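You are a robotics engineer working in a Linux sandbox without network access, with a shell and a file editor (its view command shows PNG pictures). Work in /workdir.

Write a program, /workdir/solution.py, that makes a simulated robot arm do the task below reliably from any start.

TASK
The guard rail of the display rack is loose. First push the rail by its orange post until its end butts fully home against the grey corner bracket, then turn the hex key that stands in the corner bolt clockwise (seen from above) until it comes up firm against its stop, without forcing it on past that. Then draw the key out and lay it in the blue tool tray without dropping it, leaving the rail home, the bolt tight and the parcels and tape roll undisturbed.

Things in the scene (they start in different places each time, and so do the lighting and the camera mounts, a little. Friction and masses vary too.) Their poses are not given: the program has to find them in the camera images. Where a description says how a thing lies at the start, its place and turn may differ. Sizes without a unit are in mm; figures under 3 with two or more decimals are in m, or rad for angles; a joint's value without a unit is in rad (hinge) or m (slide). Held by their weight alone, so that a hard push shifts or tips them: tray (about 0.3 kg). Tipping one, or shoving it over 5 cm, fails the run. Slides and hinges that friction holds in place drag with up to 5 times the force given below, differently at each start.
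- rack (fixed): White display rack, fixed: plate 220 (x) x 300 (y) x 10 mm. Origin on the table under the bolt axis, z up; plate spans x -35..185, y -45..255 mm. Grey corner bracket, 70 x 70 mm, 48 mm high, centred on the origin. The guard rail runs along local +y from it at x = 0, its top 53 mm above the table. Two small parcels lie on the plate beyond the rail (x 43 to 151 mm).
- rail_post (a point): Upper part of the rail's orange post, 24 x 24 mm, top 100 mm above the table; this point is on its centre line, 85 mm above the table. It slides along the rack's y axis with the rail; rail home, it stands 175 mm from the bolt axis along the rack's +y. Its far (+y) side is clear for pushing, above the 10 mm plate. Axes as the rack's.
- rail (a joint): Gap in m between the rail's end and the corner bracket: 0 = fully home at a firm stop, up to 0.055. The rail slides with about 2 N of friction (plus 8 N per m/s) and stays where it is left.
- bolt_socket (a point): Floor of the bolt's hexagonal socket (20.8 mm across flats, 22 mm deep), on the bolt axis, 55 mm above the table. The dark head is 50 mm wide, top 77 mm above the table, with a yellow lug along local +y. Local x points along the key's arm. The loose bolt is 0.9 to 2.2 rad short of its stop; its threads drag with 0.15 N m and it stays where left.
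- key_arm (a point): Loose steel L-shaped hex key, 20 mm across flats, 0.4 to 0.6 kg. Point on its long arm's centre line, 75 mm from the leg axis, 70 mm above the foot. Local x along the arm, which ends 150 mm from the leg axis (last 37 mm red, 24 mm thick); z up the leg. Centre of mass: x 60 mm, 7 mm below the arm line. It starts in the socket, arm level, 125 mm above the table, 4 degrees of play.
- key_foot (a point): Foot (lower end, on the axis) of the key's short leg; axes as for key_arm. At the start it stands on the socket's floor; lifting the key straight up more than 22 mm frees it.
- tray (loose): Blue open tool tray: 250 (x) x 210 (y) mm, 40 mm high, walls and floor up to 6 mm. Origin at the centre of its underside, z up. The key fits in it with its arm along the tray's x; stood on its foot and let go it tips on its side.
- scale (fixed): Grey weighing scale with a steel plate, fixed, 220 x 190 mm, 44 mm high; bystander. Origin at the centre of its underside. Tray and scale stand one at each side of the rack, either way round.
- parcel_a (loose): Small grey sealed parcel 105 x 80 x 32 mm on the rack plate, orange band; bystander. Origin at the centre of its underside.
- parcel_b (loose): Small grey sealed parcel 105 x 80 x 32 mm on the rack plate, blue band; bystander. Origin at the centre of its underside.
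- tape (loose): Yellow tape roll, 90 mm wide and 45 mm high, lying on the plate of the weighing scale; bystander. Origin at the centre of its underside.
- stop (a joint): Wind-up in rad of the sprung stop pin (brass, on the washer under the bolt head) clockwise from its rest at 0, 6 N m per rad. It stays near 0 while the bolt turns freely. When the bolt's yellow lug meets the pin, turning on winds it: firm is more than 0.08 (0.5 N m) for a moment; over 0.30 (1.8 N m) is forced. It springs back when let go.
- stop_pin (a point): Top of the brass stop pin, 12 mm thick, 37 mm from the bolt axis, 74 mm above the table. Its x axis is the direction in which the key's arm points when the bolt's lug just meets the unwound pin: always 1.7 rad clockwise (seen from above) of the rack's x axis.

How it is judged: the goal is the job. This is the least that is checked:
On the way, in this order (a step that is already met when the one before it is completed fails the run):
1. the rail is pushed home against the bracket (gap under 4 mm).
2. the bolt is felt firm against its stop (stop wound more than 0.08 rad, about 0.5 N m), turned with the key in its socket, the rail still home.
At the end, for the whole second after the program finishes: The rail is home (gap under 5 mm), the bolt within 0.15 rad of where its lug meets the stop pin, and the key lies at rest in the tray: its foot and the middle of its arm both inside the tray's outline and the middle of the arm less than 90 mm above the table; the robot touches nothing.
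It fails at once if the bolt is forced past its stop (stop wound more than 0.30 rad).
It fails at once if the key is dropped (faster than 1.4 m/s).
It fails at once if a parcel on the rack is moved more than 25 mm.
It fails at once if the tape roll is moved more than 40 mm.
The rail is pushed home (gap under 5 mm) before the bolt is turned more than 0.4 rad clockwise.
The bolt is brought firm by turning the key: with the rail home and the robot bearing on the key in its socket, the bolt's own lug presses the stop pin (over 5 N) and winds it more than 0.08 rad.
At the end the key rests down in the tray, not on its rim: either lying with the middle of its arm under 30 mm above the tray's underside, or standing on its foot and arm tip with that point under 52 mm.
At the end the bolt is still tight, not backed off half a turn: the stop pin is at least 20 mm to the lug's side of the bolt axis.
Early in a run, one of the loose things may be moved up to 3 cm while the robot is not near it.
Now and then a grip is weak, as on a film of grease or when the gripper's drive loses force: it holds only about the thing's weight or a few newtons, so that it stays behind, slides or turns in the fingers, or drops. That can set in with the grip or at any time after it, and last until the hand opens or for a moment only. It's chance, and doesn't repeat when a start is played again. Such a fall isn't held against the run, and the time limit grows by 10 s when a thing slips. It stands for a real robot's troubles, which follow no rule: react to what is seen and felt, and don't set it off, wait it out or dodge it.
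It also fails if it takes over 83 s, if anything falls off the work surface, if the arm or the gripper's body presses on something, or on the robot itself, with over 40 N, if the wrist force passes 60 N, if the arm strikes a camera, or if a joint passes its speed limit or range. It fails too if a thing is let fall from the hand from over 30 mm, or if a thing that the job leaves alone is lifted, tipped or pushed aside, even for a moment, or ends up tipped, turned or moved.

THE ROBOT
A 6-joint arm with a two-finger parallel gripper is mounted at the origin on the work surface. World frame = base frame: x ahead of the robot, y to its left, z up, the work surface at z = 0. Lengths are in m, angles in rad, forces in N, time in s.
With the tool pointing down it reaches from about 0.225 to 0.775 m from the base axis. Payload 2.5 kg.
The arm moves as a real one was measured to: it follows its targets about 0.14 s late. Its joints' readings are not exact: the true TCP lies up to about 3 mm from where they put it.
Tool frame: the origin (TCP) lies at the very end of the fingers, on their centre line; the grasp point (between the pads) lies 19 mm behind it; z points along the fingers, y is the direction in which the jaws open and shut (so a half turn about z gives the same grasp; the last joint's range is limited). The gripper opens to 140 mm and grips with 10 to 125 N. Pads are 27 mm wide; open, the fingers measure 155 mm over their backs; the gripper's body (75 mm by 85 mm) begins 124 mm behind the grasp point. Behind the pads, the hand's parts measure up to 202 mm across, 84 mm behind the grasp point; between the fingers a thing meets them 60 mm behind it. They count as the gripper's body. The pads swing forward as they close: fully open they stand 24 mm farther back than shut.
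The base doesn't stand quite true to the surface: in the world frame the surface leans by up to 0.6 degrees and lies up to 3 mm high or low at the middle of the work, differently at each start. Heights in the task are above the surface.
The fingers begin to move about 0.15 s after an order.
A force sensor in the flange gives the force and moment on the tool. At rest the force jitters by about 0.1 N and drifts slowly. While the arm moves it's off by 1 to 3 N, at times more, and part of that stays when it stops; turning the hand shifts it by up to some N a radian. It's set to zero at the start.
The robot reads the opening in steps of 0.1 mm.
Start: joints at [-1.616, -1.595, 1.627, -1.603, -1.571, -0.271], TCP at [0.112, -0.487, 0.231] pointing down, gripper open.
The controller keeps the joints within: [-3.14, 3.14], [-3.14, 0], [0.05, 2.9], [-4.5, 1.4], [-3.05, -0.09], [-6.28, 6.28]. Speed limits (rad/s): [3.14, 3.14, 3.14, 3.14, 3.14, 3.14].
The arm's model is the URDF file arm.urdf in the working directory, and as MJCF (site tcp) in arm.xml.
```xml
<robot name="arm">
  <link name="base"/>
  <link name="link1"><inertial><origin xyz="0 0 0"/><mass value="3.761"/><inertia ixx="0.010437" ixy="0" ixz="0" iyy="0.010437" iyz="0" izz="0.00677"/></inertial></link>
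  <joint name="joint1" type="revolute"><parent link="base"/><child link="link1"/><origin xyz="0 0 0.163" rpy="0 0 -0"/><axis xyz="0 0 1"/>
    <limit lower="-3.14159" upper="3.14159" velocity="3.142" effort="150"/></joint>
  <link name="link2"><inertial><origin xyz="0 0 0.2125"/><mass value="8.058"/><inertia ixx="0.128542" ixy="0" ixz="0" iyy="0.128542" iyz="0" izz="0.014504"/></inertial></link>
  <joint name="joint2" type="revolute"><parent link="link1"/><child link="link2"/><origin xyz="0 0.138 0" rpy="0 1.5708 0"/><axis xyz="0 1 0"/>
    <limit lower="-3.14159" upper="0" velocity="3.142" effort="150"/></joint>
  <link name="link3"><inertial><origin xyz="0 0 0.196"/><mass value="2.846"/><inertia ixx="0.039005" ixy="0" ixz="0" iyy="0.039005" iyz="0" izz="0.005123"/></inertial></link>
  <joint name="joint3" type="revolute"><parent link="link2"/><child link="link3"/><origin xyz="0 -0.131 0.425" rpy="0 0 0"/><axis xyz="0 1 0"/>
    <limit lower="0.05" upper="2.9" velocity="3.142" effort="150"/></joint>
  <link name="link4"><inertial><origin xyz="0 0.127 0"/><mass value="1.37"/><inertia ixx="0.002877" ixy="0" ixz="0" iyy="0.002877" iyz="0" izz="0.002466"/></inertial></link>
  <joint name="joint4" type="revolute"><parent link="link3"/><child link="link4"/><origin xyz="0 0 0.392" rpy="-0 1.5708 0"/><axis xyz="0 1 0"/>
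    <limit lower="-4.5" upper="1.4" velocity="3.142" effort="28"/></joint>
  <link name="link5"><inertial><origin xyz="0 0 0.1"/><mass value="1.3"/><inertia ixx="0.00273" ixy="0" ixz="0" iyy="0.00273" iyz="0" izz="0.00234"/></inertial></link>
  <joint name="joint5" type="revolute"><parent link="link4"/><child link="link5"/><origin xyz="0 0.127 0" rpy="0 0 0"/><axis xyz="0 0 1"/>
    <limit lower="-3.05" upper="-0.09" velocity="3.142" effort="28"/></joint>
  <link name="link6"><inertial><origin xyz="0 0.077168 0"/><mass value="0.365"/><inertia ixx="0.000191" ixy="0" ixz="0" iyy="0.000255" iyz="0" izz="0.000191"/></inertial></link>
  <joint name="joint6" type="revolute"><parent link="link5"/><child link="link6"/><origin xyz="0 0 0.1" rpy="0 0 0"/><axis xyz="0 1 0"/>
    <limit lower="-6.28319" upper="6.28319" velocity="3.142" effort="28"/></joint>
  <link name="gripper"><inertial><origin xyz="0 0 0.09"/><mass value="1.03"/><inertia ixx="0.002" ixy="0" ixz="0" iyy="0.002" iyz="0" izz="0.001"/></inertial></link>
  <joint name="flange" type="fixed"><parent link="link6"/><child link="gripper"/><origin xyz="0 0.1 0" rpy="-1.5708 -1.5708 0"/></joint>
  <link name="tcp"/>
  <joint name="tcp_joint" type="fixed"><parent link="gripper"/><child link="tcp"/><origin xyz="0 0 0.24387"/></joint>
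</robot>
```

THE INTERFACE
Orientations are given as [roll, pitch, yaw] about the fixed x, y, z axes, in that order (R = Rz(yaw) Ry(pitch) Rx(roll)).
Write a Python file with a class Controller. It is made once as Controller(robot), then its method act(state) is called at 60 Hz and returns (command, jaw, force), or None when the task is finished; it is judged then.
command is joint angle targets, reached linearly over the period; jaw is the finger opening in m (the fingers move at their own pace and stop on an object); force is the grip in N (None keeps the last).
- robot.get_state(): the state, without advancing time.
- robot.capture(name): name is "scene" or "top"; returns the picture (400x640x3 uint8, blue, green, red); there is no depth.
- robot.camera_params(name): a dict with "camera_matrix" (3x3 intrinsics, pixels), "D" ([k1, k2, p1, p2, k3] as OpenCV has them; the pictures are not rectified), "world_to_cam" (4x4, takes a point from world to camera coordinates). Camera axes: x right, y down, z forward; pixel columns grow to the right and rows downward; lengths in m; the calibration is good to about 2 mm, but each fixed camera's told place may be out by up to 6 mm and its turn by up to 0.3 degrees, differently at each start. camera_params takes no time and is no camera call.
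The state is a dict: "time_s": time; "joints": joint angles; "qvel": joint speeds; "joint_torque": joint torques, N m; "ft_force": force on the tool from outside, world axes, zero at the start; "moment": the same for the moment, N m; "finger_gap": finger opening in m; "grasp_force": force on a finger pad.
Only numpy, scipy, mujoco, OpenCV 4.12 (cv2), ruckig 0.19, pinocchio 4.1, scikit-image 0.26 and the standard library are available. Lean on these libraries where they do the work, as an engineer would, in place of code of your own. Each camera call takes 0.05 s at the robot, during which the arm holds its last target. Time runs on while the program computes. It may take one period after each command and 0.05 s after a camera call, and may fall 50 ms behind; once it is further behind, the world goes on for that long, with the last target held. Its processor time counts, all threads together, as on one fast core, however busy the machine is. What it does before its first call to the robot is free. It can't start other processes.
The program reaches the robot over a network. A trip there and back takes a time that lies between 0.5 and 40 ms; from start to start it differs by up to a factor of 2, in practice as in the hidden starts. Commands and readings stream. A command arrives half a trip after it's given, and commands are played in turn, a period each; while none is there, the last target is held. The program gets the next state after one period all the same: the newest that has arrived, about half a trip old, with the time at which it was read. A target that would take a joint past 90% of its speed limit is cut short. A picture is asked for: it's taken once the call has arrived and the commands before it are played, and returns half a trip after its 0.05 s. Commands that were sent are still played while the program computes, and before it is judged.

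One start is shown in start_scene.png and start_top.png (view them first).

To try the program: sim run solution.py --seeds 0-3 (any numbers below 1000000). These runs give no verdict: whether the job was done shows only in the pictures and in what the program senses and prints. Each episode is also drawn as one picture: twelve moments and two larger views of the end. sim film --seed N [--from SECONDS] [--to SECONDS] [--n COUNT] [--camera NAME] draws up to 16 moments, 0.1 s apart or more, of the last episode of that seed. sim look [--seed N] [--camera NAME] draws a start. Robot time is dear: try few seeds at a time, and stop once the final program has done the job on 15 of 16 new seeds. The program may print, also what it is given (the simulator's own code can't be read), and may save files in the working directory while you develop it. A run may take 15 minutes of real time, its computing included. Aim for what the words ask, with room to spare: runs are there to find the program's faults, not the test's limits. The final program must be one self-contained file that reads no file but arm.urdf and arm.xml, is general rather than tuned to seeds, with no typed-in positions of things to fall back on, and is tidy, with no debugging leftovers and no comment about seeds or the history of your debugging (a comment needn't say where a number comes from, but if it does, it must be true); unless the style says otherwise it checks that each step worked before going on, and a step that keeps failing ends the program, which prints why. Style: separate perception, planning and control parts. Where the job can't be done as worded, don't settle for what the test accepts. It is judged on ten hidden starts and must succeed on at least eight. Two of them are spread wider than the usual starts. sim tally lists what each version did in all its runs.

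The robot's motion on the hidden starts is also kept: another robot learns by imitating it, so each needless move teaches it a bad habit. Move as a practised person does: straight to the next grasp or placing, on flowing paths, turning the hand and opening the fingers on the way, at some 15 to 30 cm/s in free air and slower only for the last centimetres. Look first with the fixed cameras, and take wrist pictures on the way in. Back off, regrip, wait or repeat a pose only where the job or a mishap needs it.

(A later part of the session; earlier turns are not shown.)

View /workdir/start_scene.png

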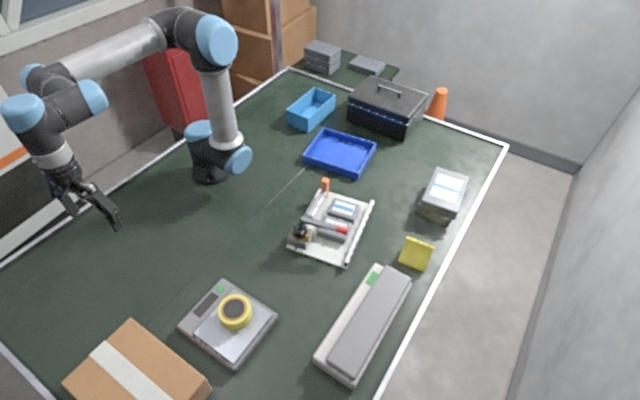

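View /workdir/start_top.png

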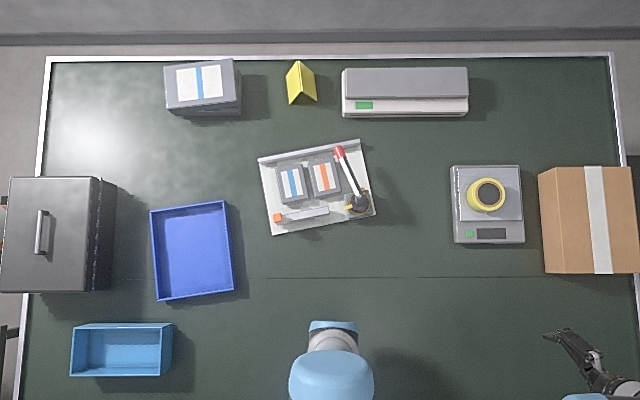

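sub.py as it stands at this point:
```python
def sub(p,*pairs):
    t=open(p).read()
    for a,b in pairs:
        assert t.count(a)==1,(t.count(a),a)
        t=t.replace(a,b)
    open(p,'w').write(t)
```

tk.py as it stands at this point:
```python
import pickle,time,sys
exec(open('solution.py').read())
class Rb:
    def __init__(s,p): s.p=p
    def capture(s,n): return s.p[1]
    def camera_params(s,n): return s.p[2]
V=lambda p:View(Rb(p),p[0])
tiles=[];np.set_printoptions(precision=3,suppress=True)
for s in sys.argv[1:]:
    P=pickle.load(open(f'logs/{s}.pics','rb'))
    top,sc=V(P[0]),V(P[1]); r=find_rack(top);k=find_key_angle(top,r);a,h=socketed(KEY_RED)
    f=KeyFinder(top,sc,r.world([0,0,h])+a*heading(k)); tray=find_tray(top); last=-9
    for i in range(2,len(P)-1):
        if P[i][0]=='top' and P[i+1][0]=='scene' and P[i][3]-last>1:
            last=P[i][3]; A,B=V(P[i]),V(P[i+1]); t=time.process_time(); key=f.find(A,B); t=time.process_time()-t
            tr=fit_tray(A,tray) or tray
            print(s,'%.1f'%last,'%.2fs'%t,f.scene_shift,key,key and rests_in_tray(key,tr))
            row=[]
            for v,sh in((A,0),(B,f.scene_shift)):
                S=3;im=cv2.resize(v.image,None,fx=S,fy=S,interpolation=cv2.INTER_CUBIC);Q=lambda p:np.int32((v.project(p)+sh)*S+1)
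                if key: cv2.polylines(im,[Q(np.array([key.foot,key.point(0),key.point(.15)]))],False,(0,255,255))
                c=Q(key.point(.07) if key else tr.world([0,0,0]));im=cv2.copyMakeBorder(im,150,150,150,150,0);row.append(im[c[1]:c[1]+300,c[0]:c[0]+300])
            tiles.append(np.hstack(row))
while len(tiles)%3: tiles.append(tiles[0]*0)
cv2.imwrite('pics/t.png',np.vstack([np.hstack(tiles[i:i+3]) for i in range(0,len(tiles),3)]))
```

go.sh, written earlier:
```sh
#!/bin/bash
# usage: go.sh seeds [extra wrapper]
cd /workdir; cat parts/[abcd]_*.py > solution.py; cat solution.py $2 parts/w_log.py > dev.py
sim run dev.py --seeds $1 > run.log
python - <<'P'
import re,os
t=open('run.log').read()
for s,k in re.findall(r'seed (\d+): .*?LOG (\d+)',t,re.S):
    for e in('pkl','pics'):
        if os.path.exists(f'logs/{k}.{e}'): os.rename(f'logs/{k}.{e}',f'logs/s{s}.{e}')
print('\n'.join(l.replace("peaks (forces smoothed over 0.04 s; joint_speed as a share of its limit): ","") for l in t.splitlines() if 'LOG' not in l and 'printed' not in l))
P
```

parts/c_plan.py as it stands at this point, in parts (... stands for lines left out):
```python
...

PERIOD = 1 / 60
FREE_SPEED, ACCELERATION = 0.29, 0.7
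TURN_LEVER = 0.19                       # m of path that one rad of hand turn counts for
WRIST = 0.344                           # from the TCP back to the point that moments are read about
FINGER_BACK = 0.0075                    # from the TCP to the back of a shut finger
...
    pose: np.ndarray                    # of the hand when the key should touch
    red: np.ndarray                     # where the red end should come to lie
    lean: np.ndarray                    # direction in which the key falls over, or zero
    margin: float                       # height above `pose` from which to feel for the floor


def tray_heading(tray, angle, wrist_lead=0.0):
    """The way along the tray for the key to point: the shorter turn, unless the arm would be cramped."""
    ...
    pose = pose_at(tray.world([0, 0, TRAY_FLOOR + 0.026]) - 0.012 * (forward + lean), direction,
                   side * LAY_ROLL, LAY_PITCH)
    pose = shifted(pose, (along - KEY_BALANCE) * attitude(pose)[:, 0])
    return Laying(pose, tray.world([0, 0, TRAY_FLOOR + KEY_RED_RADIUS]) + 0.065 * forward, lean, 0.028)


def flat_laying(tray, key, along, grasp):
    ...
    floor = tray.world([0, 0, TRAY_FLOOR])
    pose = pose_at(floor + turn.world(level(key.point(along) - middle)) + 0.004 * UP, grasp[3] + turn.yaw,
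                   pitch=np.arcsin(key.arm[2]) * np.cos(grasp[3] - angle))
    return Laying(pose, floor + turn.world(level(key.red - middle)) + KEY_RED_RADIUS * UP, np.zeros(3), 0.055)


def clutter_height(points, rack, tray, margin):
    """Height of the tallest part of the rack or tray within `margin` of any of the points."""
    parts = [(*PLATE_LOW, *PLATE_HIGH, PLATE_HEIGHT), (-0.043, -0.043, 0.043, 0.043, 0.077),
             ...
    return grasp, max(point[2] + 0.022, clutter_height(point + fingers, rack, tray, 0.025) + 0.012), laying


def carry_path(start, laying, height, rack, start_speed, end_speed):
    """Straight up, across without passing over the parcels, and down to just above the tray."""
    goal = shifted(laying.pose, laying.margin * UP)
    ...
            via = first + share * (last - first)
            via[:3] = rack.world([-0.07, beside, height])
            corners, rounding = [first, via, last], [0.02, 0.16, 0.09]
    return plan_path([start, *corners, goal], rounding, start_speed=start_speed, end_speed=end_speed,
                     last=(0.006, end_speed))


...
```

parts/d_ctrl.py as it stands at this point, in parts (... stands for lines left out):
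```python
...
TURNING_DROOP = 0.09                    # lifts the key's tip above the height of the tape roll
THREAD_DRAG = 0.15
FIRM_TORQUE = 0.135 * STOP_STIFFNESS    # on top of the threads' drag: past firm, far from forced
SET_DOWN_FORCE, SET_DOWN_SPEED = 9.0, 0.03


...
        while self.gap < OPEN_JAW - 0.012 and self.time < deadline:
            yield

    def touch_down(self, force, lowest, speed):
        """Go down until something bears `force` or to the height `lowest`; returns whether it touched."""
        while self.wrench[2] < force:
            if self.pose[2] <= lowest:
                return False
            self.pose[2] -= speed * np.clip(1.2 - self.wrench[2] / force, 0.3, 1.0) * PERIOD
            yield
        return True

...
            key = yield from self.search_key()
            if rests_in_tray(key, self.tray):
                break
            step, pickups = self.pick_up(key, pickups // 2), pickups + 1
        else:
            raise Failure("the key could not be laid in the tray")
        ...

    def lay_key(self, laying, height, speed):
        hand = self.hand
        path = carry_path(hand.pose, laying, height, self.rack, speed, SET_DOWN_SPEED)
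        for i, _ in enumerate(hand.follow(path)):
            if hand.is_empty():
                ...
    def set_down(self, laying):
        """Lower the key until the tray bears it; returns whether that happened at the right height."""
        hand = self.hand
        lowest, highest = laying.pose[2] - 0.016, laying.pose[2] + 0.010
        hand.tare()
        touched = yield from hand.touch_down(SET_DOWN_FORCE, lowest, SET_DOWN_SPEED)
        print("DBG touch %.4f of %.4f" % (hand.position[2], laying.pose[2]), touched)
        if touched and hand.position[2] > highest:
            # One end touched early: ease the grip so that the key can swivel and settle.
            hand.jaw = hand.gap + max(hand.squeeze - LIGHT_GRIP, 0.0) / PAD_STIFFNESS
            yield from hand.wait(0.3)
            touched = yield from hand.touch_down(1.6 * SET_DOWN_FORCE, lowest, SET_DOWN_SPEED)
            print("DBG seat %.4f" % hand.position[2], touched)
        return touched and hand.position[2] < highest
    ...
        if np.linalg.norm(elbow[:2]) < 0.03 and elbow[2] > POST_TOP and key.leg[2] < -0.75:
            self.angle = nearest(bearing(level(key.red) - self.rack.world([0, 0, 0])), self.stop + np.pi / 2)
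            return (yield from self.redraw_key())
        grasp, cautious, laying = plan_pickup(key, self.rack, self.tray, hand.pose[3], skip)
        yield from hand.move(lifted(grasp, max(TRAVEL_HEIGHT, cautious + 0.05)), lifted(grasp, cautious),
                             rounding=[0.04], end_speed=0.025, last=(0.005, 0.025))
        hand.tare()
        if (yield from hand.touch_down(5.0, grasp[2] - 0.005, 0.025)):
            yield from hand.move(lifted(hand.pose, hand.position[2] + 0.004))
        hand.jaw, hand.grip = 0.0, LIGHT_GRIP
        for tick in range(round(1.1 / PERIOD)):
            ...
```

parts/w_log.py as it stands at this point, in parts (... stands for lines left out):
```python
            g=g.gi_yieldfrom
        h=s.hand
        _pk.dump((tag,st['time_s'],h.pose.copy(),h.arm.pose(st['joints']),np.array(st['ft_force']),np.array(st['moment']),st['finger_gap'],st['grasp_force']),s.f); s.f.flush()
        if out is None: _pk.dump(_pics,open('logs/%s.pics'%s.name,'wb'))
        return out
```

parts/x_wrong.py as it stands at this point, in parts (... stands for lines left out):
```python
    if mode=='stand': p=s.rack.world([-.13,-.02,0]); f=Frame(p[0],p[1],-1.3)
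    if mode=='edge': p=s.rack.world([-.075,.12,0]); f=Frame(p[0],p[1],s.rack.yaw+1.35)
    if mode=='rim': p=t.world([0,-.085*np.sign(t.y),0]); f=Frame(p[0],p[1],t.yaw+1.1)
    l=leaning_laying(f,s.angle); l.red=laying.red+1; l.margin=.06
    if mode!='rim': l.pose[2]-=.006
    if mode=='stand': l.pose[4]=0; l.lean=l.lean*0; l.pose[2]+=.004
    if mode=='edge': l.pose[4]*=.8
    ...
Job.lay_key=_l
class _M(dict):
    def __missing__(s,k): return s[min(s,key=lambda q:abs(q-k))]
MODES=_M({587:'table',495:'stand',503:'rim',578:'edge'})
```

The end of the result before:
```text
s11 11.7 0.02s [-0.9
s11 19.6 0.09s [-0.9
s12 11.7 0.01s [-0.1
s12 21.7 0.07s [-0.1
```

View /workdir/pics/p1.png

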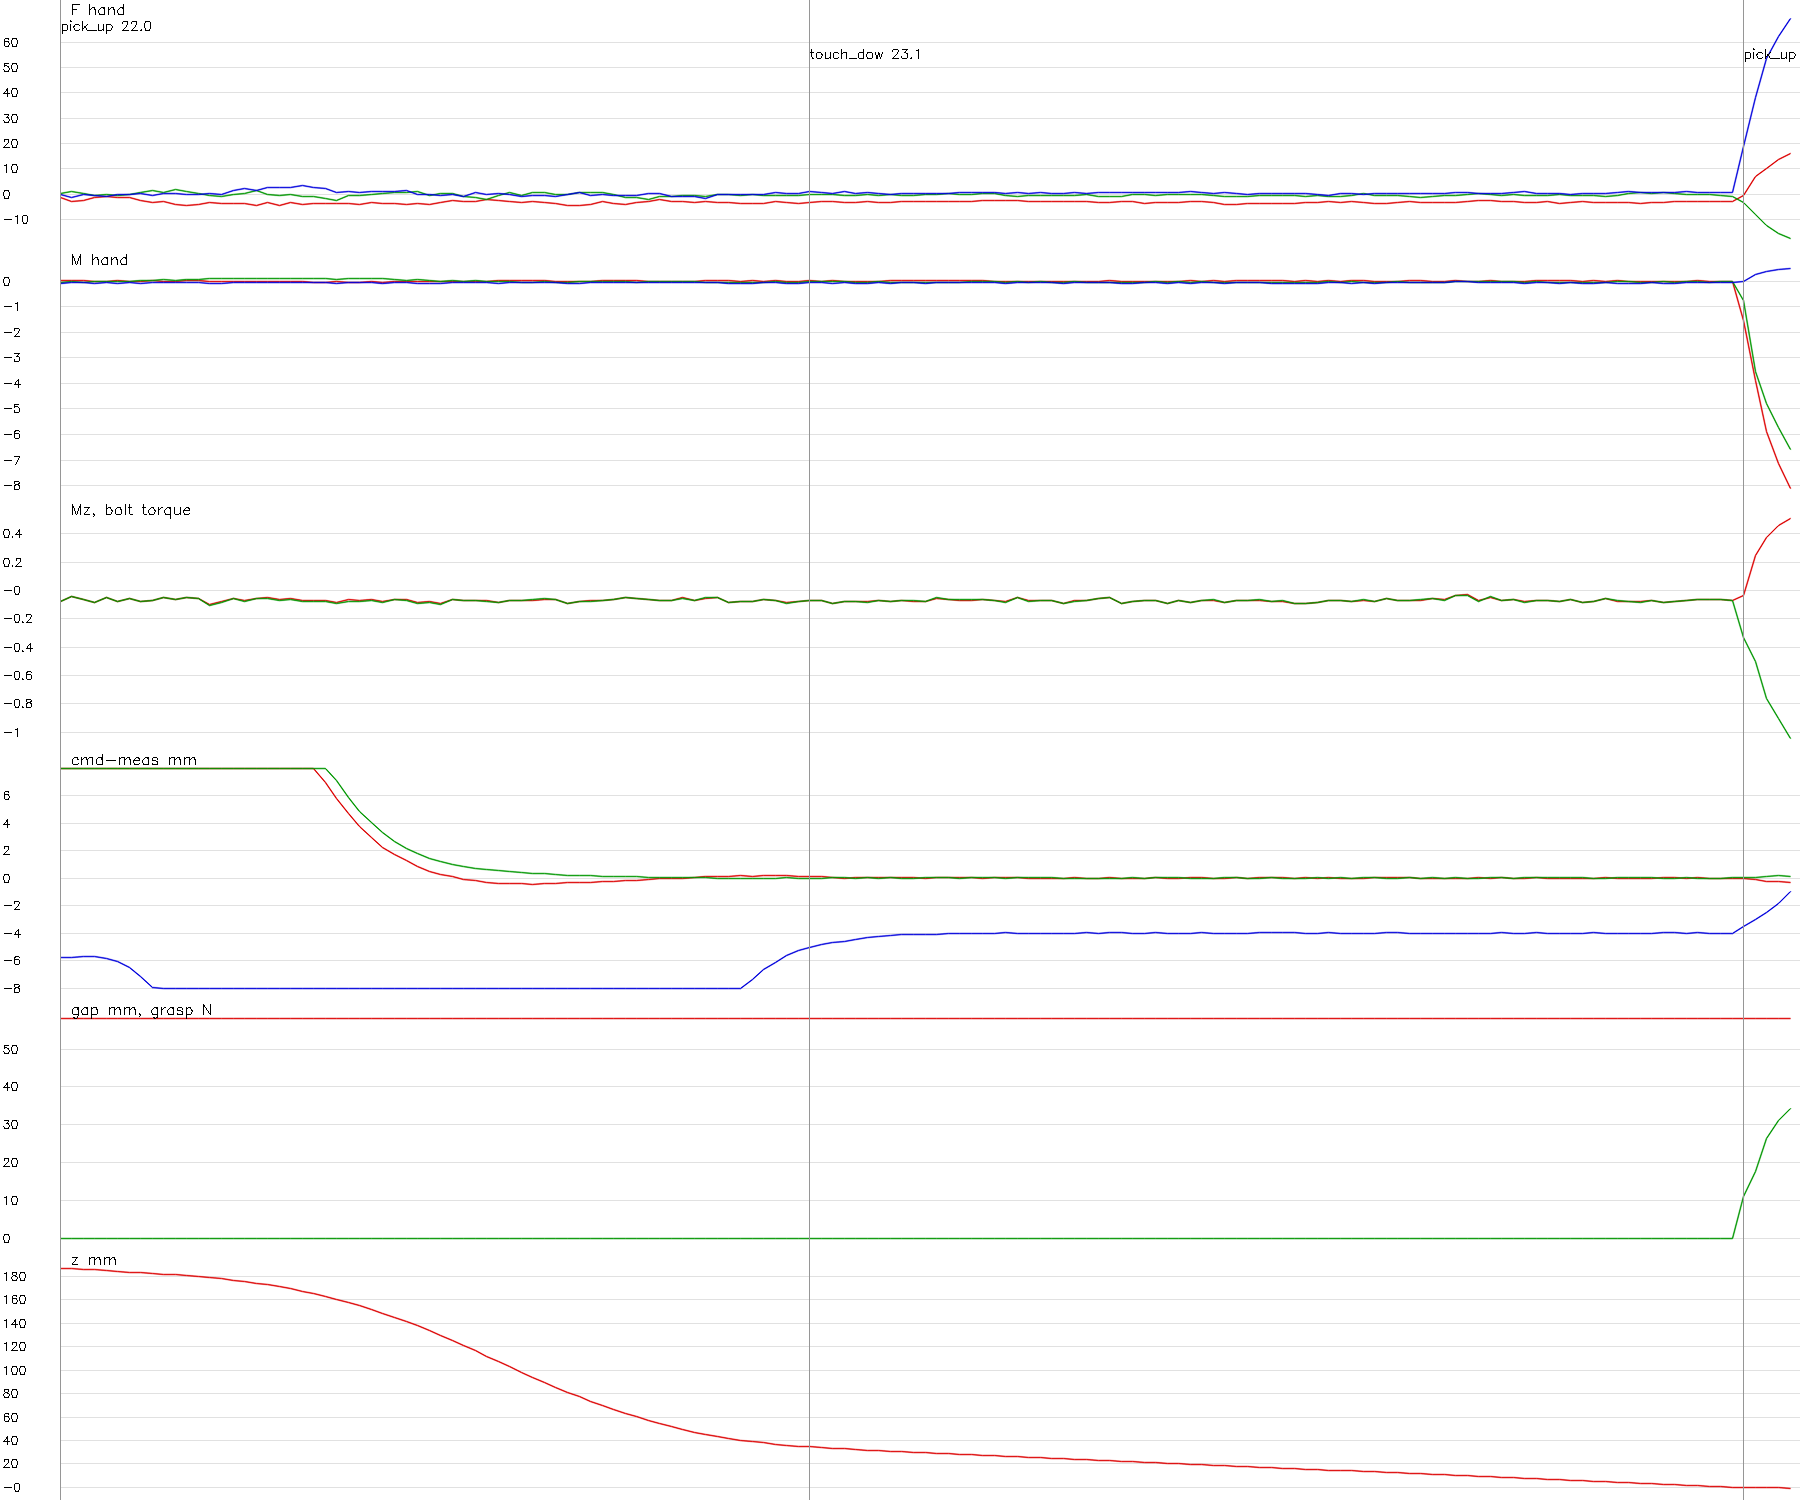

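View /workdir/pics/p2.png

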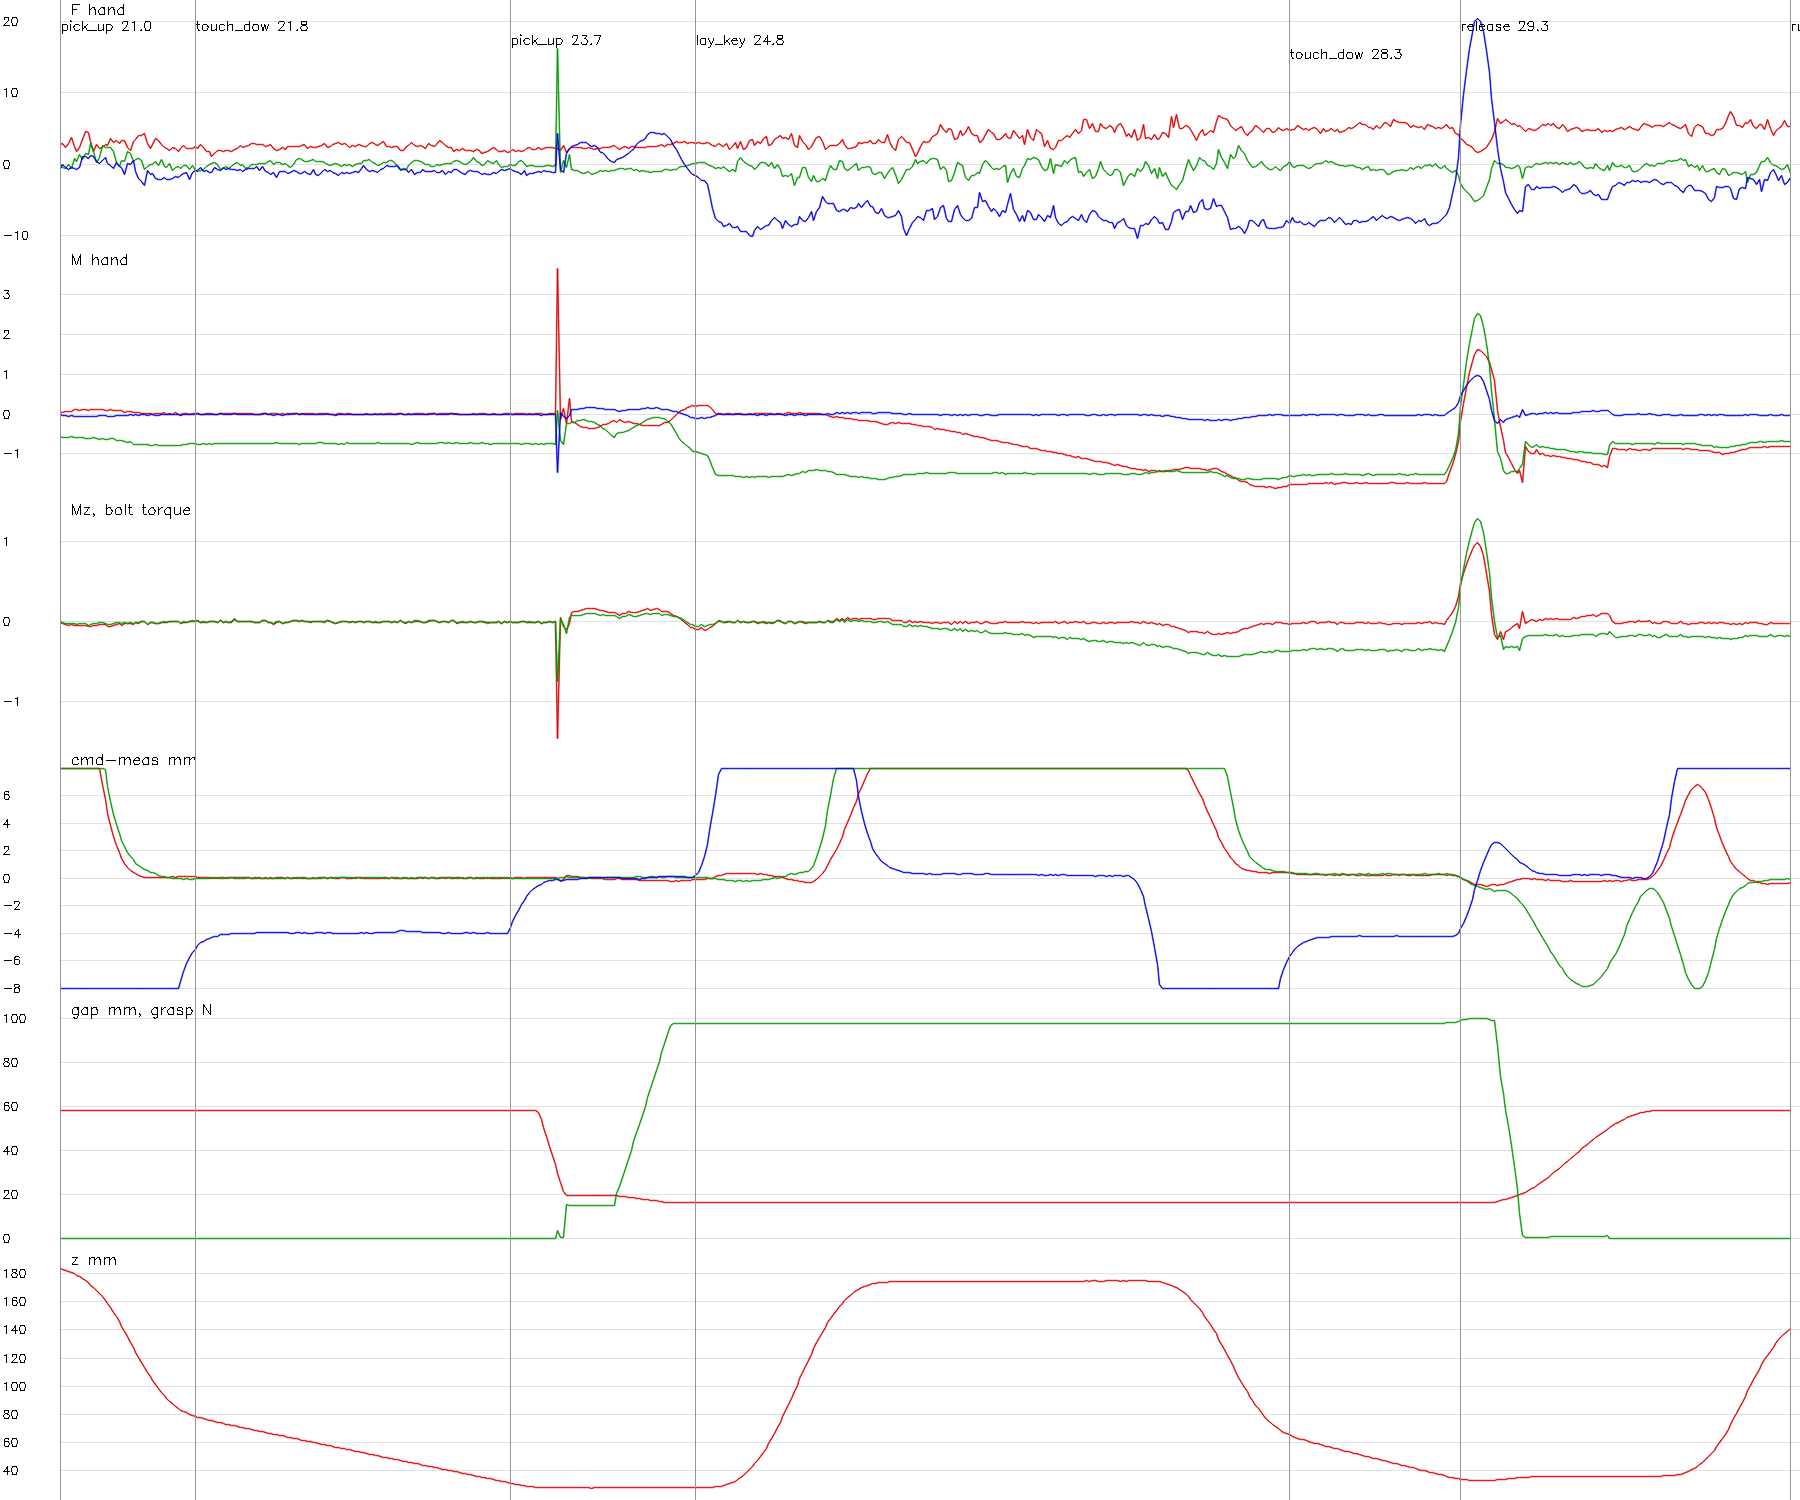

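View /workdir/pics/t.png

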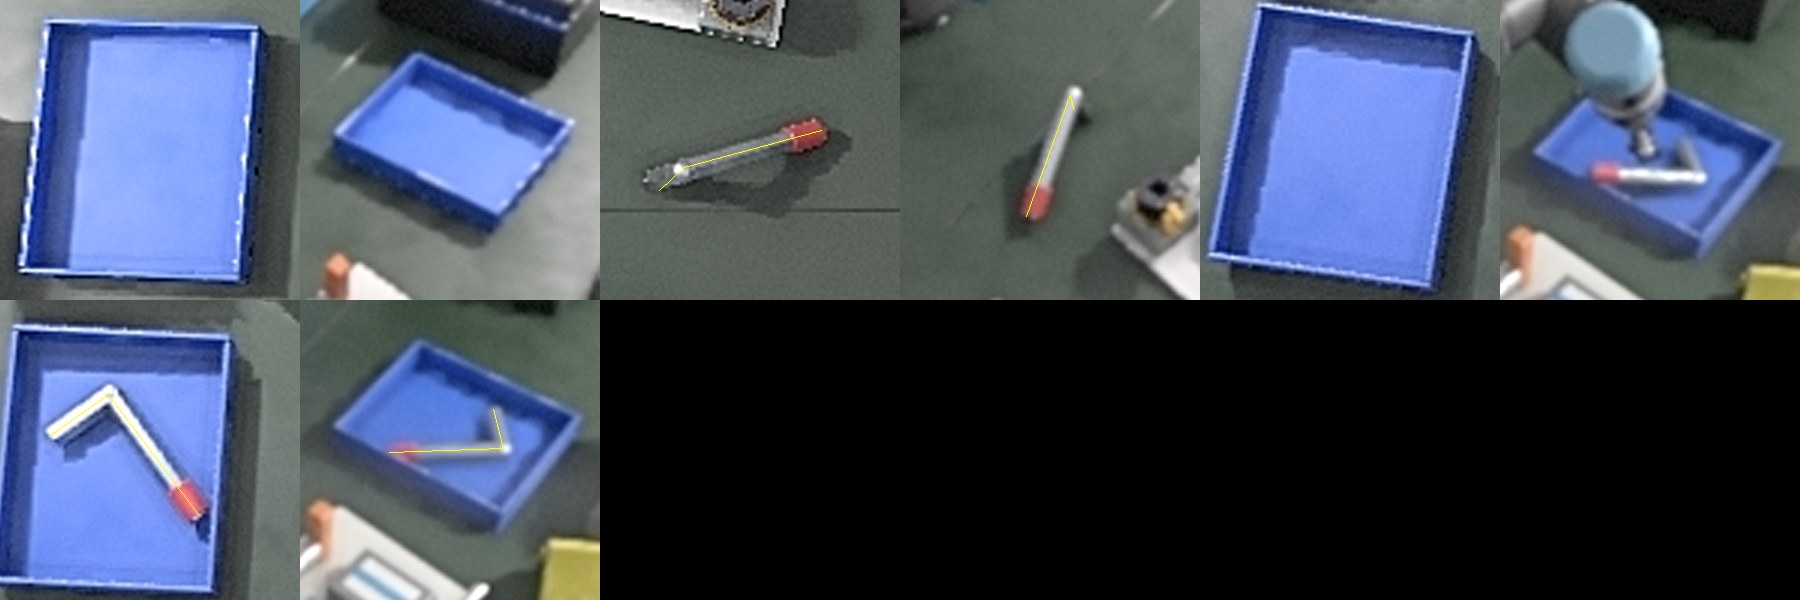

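```bash
cd /workdir; python - <<'E'
from sub import sub
t=open('parts/c_plan.py').read()
a=t.index('def clutter_height');b=t.index('def carry_path')
t=t[:a]+'''def surfaces_under(points, rack, tray, margin):
    """Heights of the table and of the parts of rack and tray within `margin` of any of the points."""
    parts = [(*PLATE_LOW, *PLATE_HIGH, PLATE_HEIGHT),
             (-0.035, -0.035, 0.035, 0.035, 0.048),                                 # bracket
             (-0.043, -0.043, 0.043, 0.043, 0.077),                                 # bolt, lug and pin
             (-0.012, 0.035, 0.012, POST_HOME, 0.053),                              # rail
             (0.043, 0.0, *PLATE_HIGH, 0.045),                                      # parcels and back rail
             (-POST_HALF, POST_HOME - POST_HALF, POST_HALF, POST_HOME + POST_HALF, POST_TOP)]
    on_rack = rack.local(points)[:, :2]
    heights = [0.0]
    for *box, height in parts:
        if ((on_rack > np.array(box[:2]) - margin) & (on_rack < np.array(box[2:]) + margin)).all(1).any():
            heights.append(height)
    outside = (np.abs(tray.local(points)[:, :2]) - TRAY_HALF).max(1)
    if (outside < 0).any():
        heights.append(TRAY_FLOOR)
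    if (np.abs(outside + 0.003) < margin + 0.003).any():
        heights.append(TRAY_HEIGHT)
    return heights


def plan_pickup(key, rack, tray, yaw, skip):
    """Grasp of a fallen key, heights of what the fingers may meet on the way down, and how to lay it.

    The place on the arm is the one nearest the centre of mass with room for the fingers,
    leaving out the `skip` best.
    """
    angle = bearing(key.arm)
    fingers = Frame(0, 0, angle).world([[x, y, 0] for x in (-0.013, 0, 0.013)
                                        for y in (-OPEN_JAW / 2 - 0.004, OPEN_JAW / 2 + 0.004)])

    def cost(along):
        blocked = max(surfaces_under(key.point(along) + fingers, rack, tray, 0.010)) - key.point(along)[2]
        return abs(along - KEY_BALANCE - 0.001) + 5 * max(blocked, 0.0)

    along = sorted(np.arange(0.040, 0.105, 0.010), key=cost)[skip]
    point = key.point(along)
    surfaces = surfaces_under(point + fingers, rack, tray, 0.018)
    if key.leg[2] < -0.75:
        grasp = square_grasp(point, nearest(angle, bearing(point)), -np.arcsin(key.arm[2]))
        return grasp, surfaces, leaning_laying(tray, grasp[3], along)
    if point[2] > 0.025:
        surfaces.append(point[2] - KEY_RADIUS)      # whatever it lies on
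    grasp = pose_at(point - GRASP_DEPTH * UP, nearest(angle, nearest(yaw, bearing(point)), np.pi))
    return grasp, surfaces, flat_laying(tray, key, along, grasp)


'''+t[b:]
open('parts/c_plan.py','w').write(t)
sub('parts/c_plan.py',
("    margin: float                       # height above `pose` from which to feel for the floor\n","    margin: float                       # height above `pose` from which to feel for the floor\n    creep: float                        # speed at which to meet it\n"),
("+ 0.065 * forward, lean, 0.028)","+ 0.065 * forward\n    return Laying(pose, red, lean, margin=0.022, creep=0.018)"),
("    return Laying(pose, tray.world([0, 0, TRAY_FLOOR + KEY_RED_RADIUS])","    red = tray.world([0, 0, TRAY_FLOOR + KEY_RED_RADIUS])"),
("    return Laying(pose, floor + turn.world(level(key.red - middle)) + KEY_RED_RADIUS * UP, np.zeros(3), 0.055)","    red = floor + turn.world(level(key.red - middle)) + KEY_RED_RADIUS * UP\n    return Laying(pose, red, np.zeros(3), margin=0.055, creep=FINGER_CREEP)"),
("TURN_LEVER =","FEELING_SPEED, FINGER_CREEP = 0.03, 0.004   # the finger ends are stiff: they must meet things slowly\nTURN_LEVER ="),
("def carry_path(start, laying, height, rack, start_speed, end_speed):","def carry_path(start, laying, height, rack, start_speed):"),
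('''start_speed=start_speed, end_speed=end_speed,
                     last=(0.006, end_speed))''','''start_speed=start_speed, end_speed=FEELING_SPEED,
                     last=(0.006, FEELING_SPEED))'''))
sub('parts/d_ctrl.py',
("SET_DOWN_FORCE, SET_DOWN_SPEED = 9.0, 0.03","SET_DOWN_FORCE = 9.0"),
('''    def touch_down(self, force, lowest, speed):
        """Go down until something bears `force` or to the height `lowest`; returns whether it touched."""
''','''    def touch_down(self, force, lowest, surfaces, creep):
        """Go down until something bears `force` or to the height `lowest`; returns whether it touched.

        The hand slows to `creep` near the heights in `surfaces`.
        """
'''),
('''            self.pose[2] -= speed * np.clip(1.2 - self.wrench[2] / force, 0.3, 1.0) * PERIOD
''','''            near = any(abs(self.pose[2] - height) < 0.008 for height in surfaces)
            easing = np.clip(1.2 - self.wrench[2] / force, 0.3, 1.0)
            self.pose[2] -= (creep if near else FEELING_SPEED) * easing * PERIOD
'''),
("self.rack, speed, SET_DOWN_SPEED)","self.rack, speed)"),
('''        lowest, highest = laying.pose[2] - 0.016, laying.pose[2] + 0.010
''','''        lowest, highest = laying.pose[2] - 0.016, laying.pose[2] + 0.010
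        surfaces = [laying.pose[2], lowest + 0.002]
'''),
("touch_down(SET_DOWN_FORCE, lowest, SET_DOWN_SPEED)","touch_down(SET_DOWN_FORCE, lowest, surfaces, laying.creep)"),
("touch_down(1.6 * SET_DOWN_FORCE, lowest, SET_DOWN_SPEED)","touch_down(1.6 * SET_DOWN_FORCE, lowest, surfaces, laying.creep)"),
('''        grasp, cautious, laying = plan_pickup(key, self.rack, self.tray, hand.pose[3], skip)
''','''        grasp, surfaces, laying = plan_pickup(key, self.rack, self.tray, hand.pose[3], skip)
        cautious = max(grasp[2] + GRASP_DEPTH, *surfaces) + 0.020
'''),
("end_speed=0.025, last=(0.005, 0.025))","end_speed=FEELING_SPEED, last=(0.005, FEELING_SPEED))"),
('''touch_down(5.0, grasp[2] - 0.005, 0.025)):''','''touch_down(3.0, grasp[2], surfaces, FINGER_CREEP)):'''),
("hand.position[2] + 0.004))","hand.position[2] + 0.0035))"),
("pickups // 2)","2 * (pickups // 2))"),
)
sub('parts/w_log.py',("        if out is None: _pk","        if len(_pics)!=s.n: s.n=len(_pics); _pk"))
sub('parts/x_wrong.py',("{587:'table',495:'stand',503:'rim',578:'edge'}","{587:'table',578:'edge',571:'rim2'}"),
("    l=leaning_laying","    if mode=='rim2': p=t.world([0,-.15*np.sign(t.y),0]); f=Frame(p[0],p[1],t.yaw+1.4)\n    l=leaning_laying"),
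("    if mode!='rim':","    if mode=='rim2': l.margin=.09\n    if mode!='rim':"))
E
./go.sh 10,14,15 parts/x_wrong.py;  python tk.py s10 s14 s15 | cut -c1-20; python pl.py logs/s10.pkl pics/p1.png 22 50
```

View /workdir/pics/t.png

View /workdir/pics/p1.png

```text
seed 10: ran (37.04 s, 0.12 s of it while the program computed)
  {'wrist_N': 23.31, 'joint_speed': 0.35}
    DBG home 0.0018 -0.0014
    DBG firm short -0.44 drag 0.10 [ 0.0015 -0.0015 -0.0062]
    MODE table
    DBG touch 0.0314 of 0.0260 True
    Key: it is not clear that it lies in the tray
    DBG key KeyPose(red=array([ 0.41425727, -0.04923553,  0.008     ]), arm=array([-0.80802751, -0.58914476,  0.        ]), leg=array([-0.57782451,  0.79250149, -0.19509032]))
    DBG touch 0.0096 of 0.0100 True
    Done: rail home, bolt firm, key in the tray.
seed 14: ran (45.45 s, 0.12 s of it while the program computed)
  {'wrist_N': 25.79, 'joint_speed': 0.46}
    DBG home -0.0043 -0.0067
    DBG firm short -0.44 drag 0.21 [ 0.0019 -0.006  -0.0018]
    MODE edge
    DBG touch 0.0249 of 0.0260 True
    Key: it is not clear that it lies in the tray
    DBG key KeyPose(red=array([ 0.47297215, -0.05469615,  0.008     ]), arm=array([-0.35772946, -0.92013441, -0.15931821]), leg=array([-0.83899945,  0.39159988, -0.37779553]))
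    DBG touch 0.0224 of 0.0100 True
    DBG seat 0.0106 True
    Done: rail home, bolt firm, key in the tray.
seed 15: ran (39.52 s, 0.12 s of it while the program computed)
  {'wrist_N': 25.82, 'joint_speed': 0.63}
    DBG home -0.0023 -0.0054
    DBG firm short -0.45 drag 0.16 [ 0.0031 -0.0032 -0.0021]
    MODE rim2
    DBG touch 0.0522 of 0.0260 True
    DBG seat 0.0386 True
    Key: it is not clear that it lies in the tray
    DBG key KeyPose(red=array([ 0.35319488, -0.21300239,  0.044     ]), arm=array([-0.01024806, -0.9491801 ,  0.31456656]), leg=array([ 0.99994172, -0.01079612,  0.        ]))
    DBG touch 0.0061 of 0.0100 True
    Done: rail home, bolt firm, key in the tray.
seed 10 drawn, picture: /workdir/pics/film_46_10.png
seed 14 drawn, picture: /workdir/pics/film_46_14.png
seed 15 drawn, picture: /workdir/pics/film_46_15.png
3 run
s10 11.6 0.02s [ 2.4
s10 20.4 0.08s [ 2.4
s14 11.6 0.01s [-0.0
s14 20.8 0.08s [-0.0
s15 21.1 0.09s [-0.0
```

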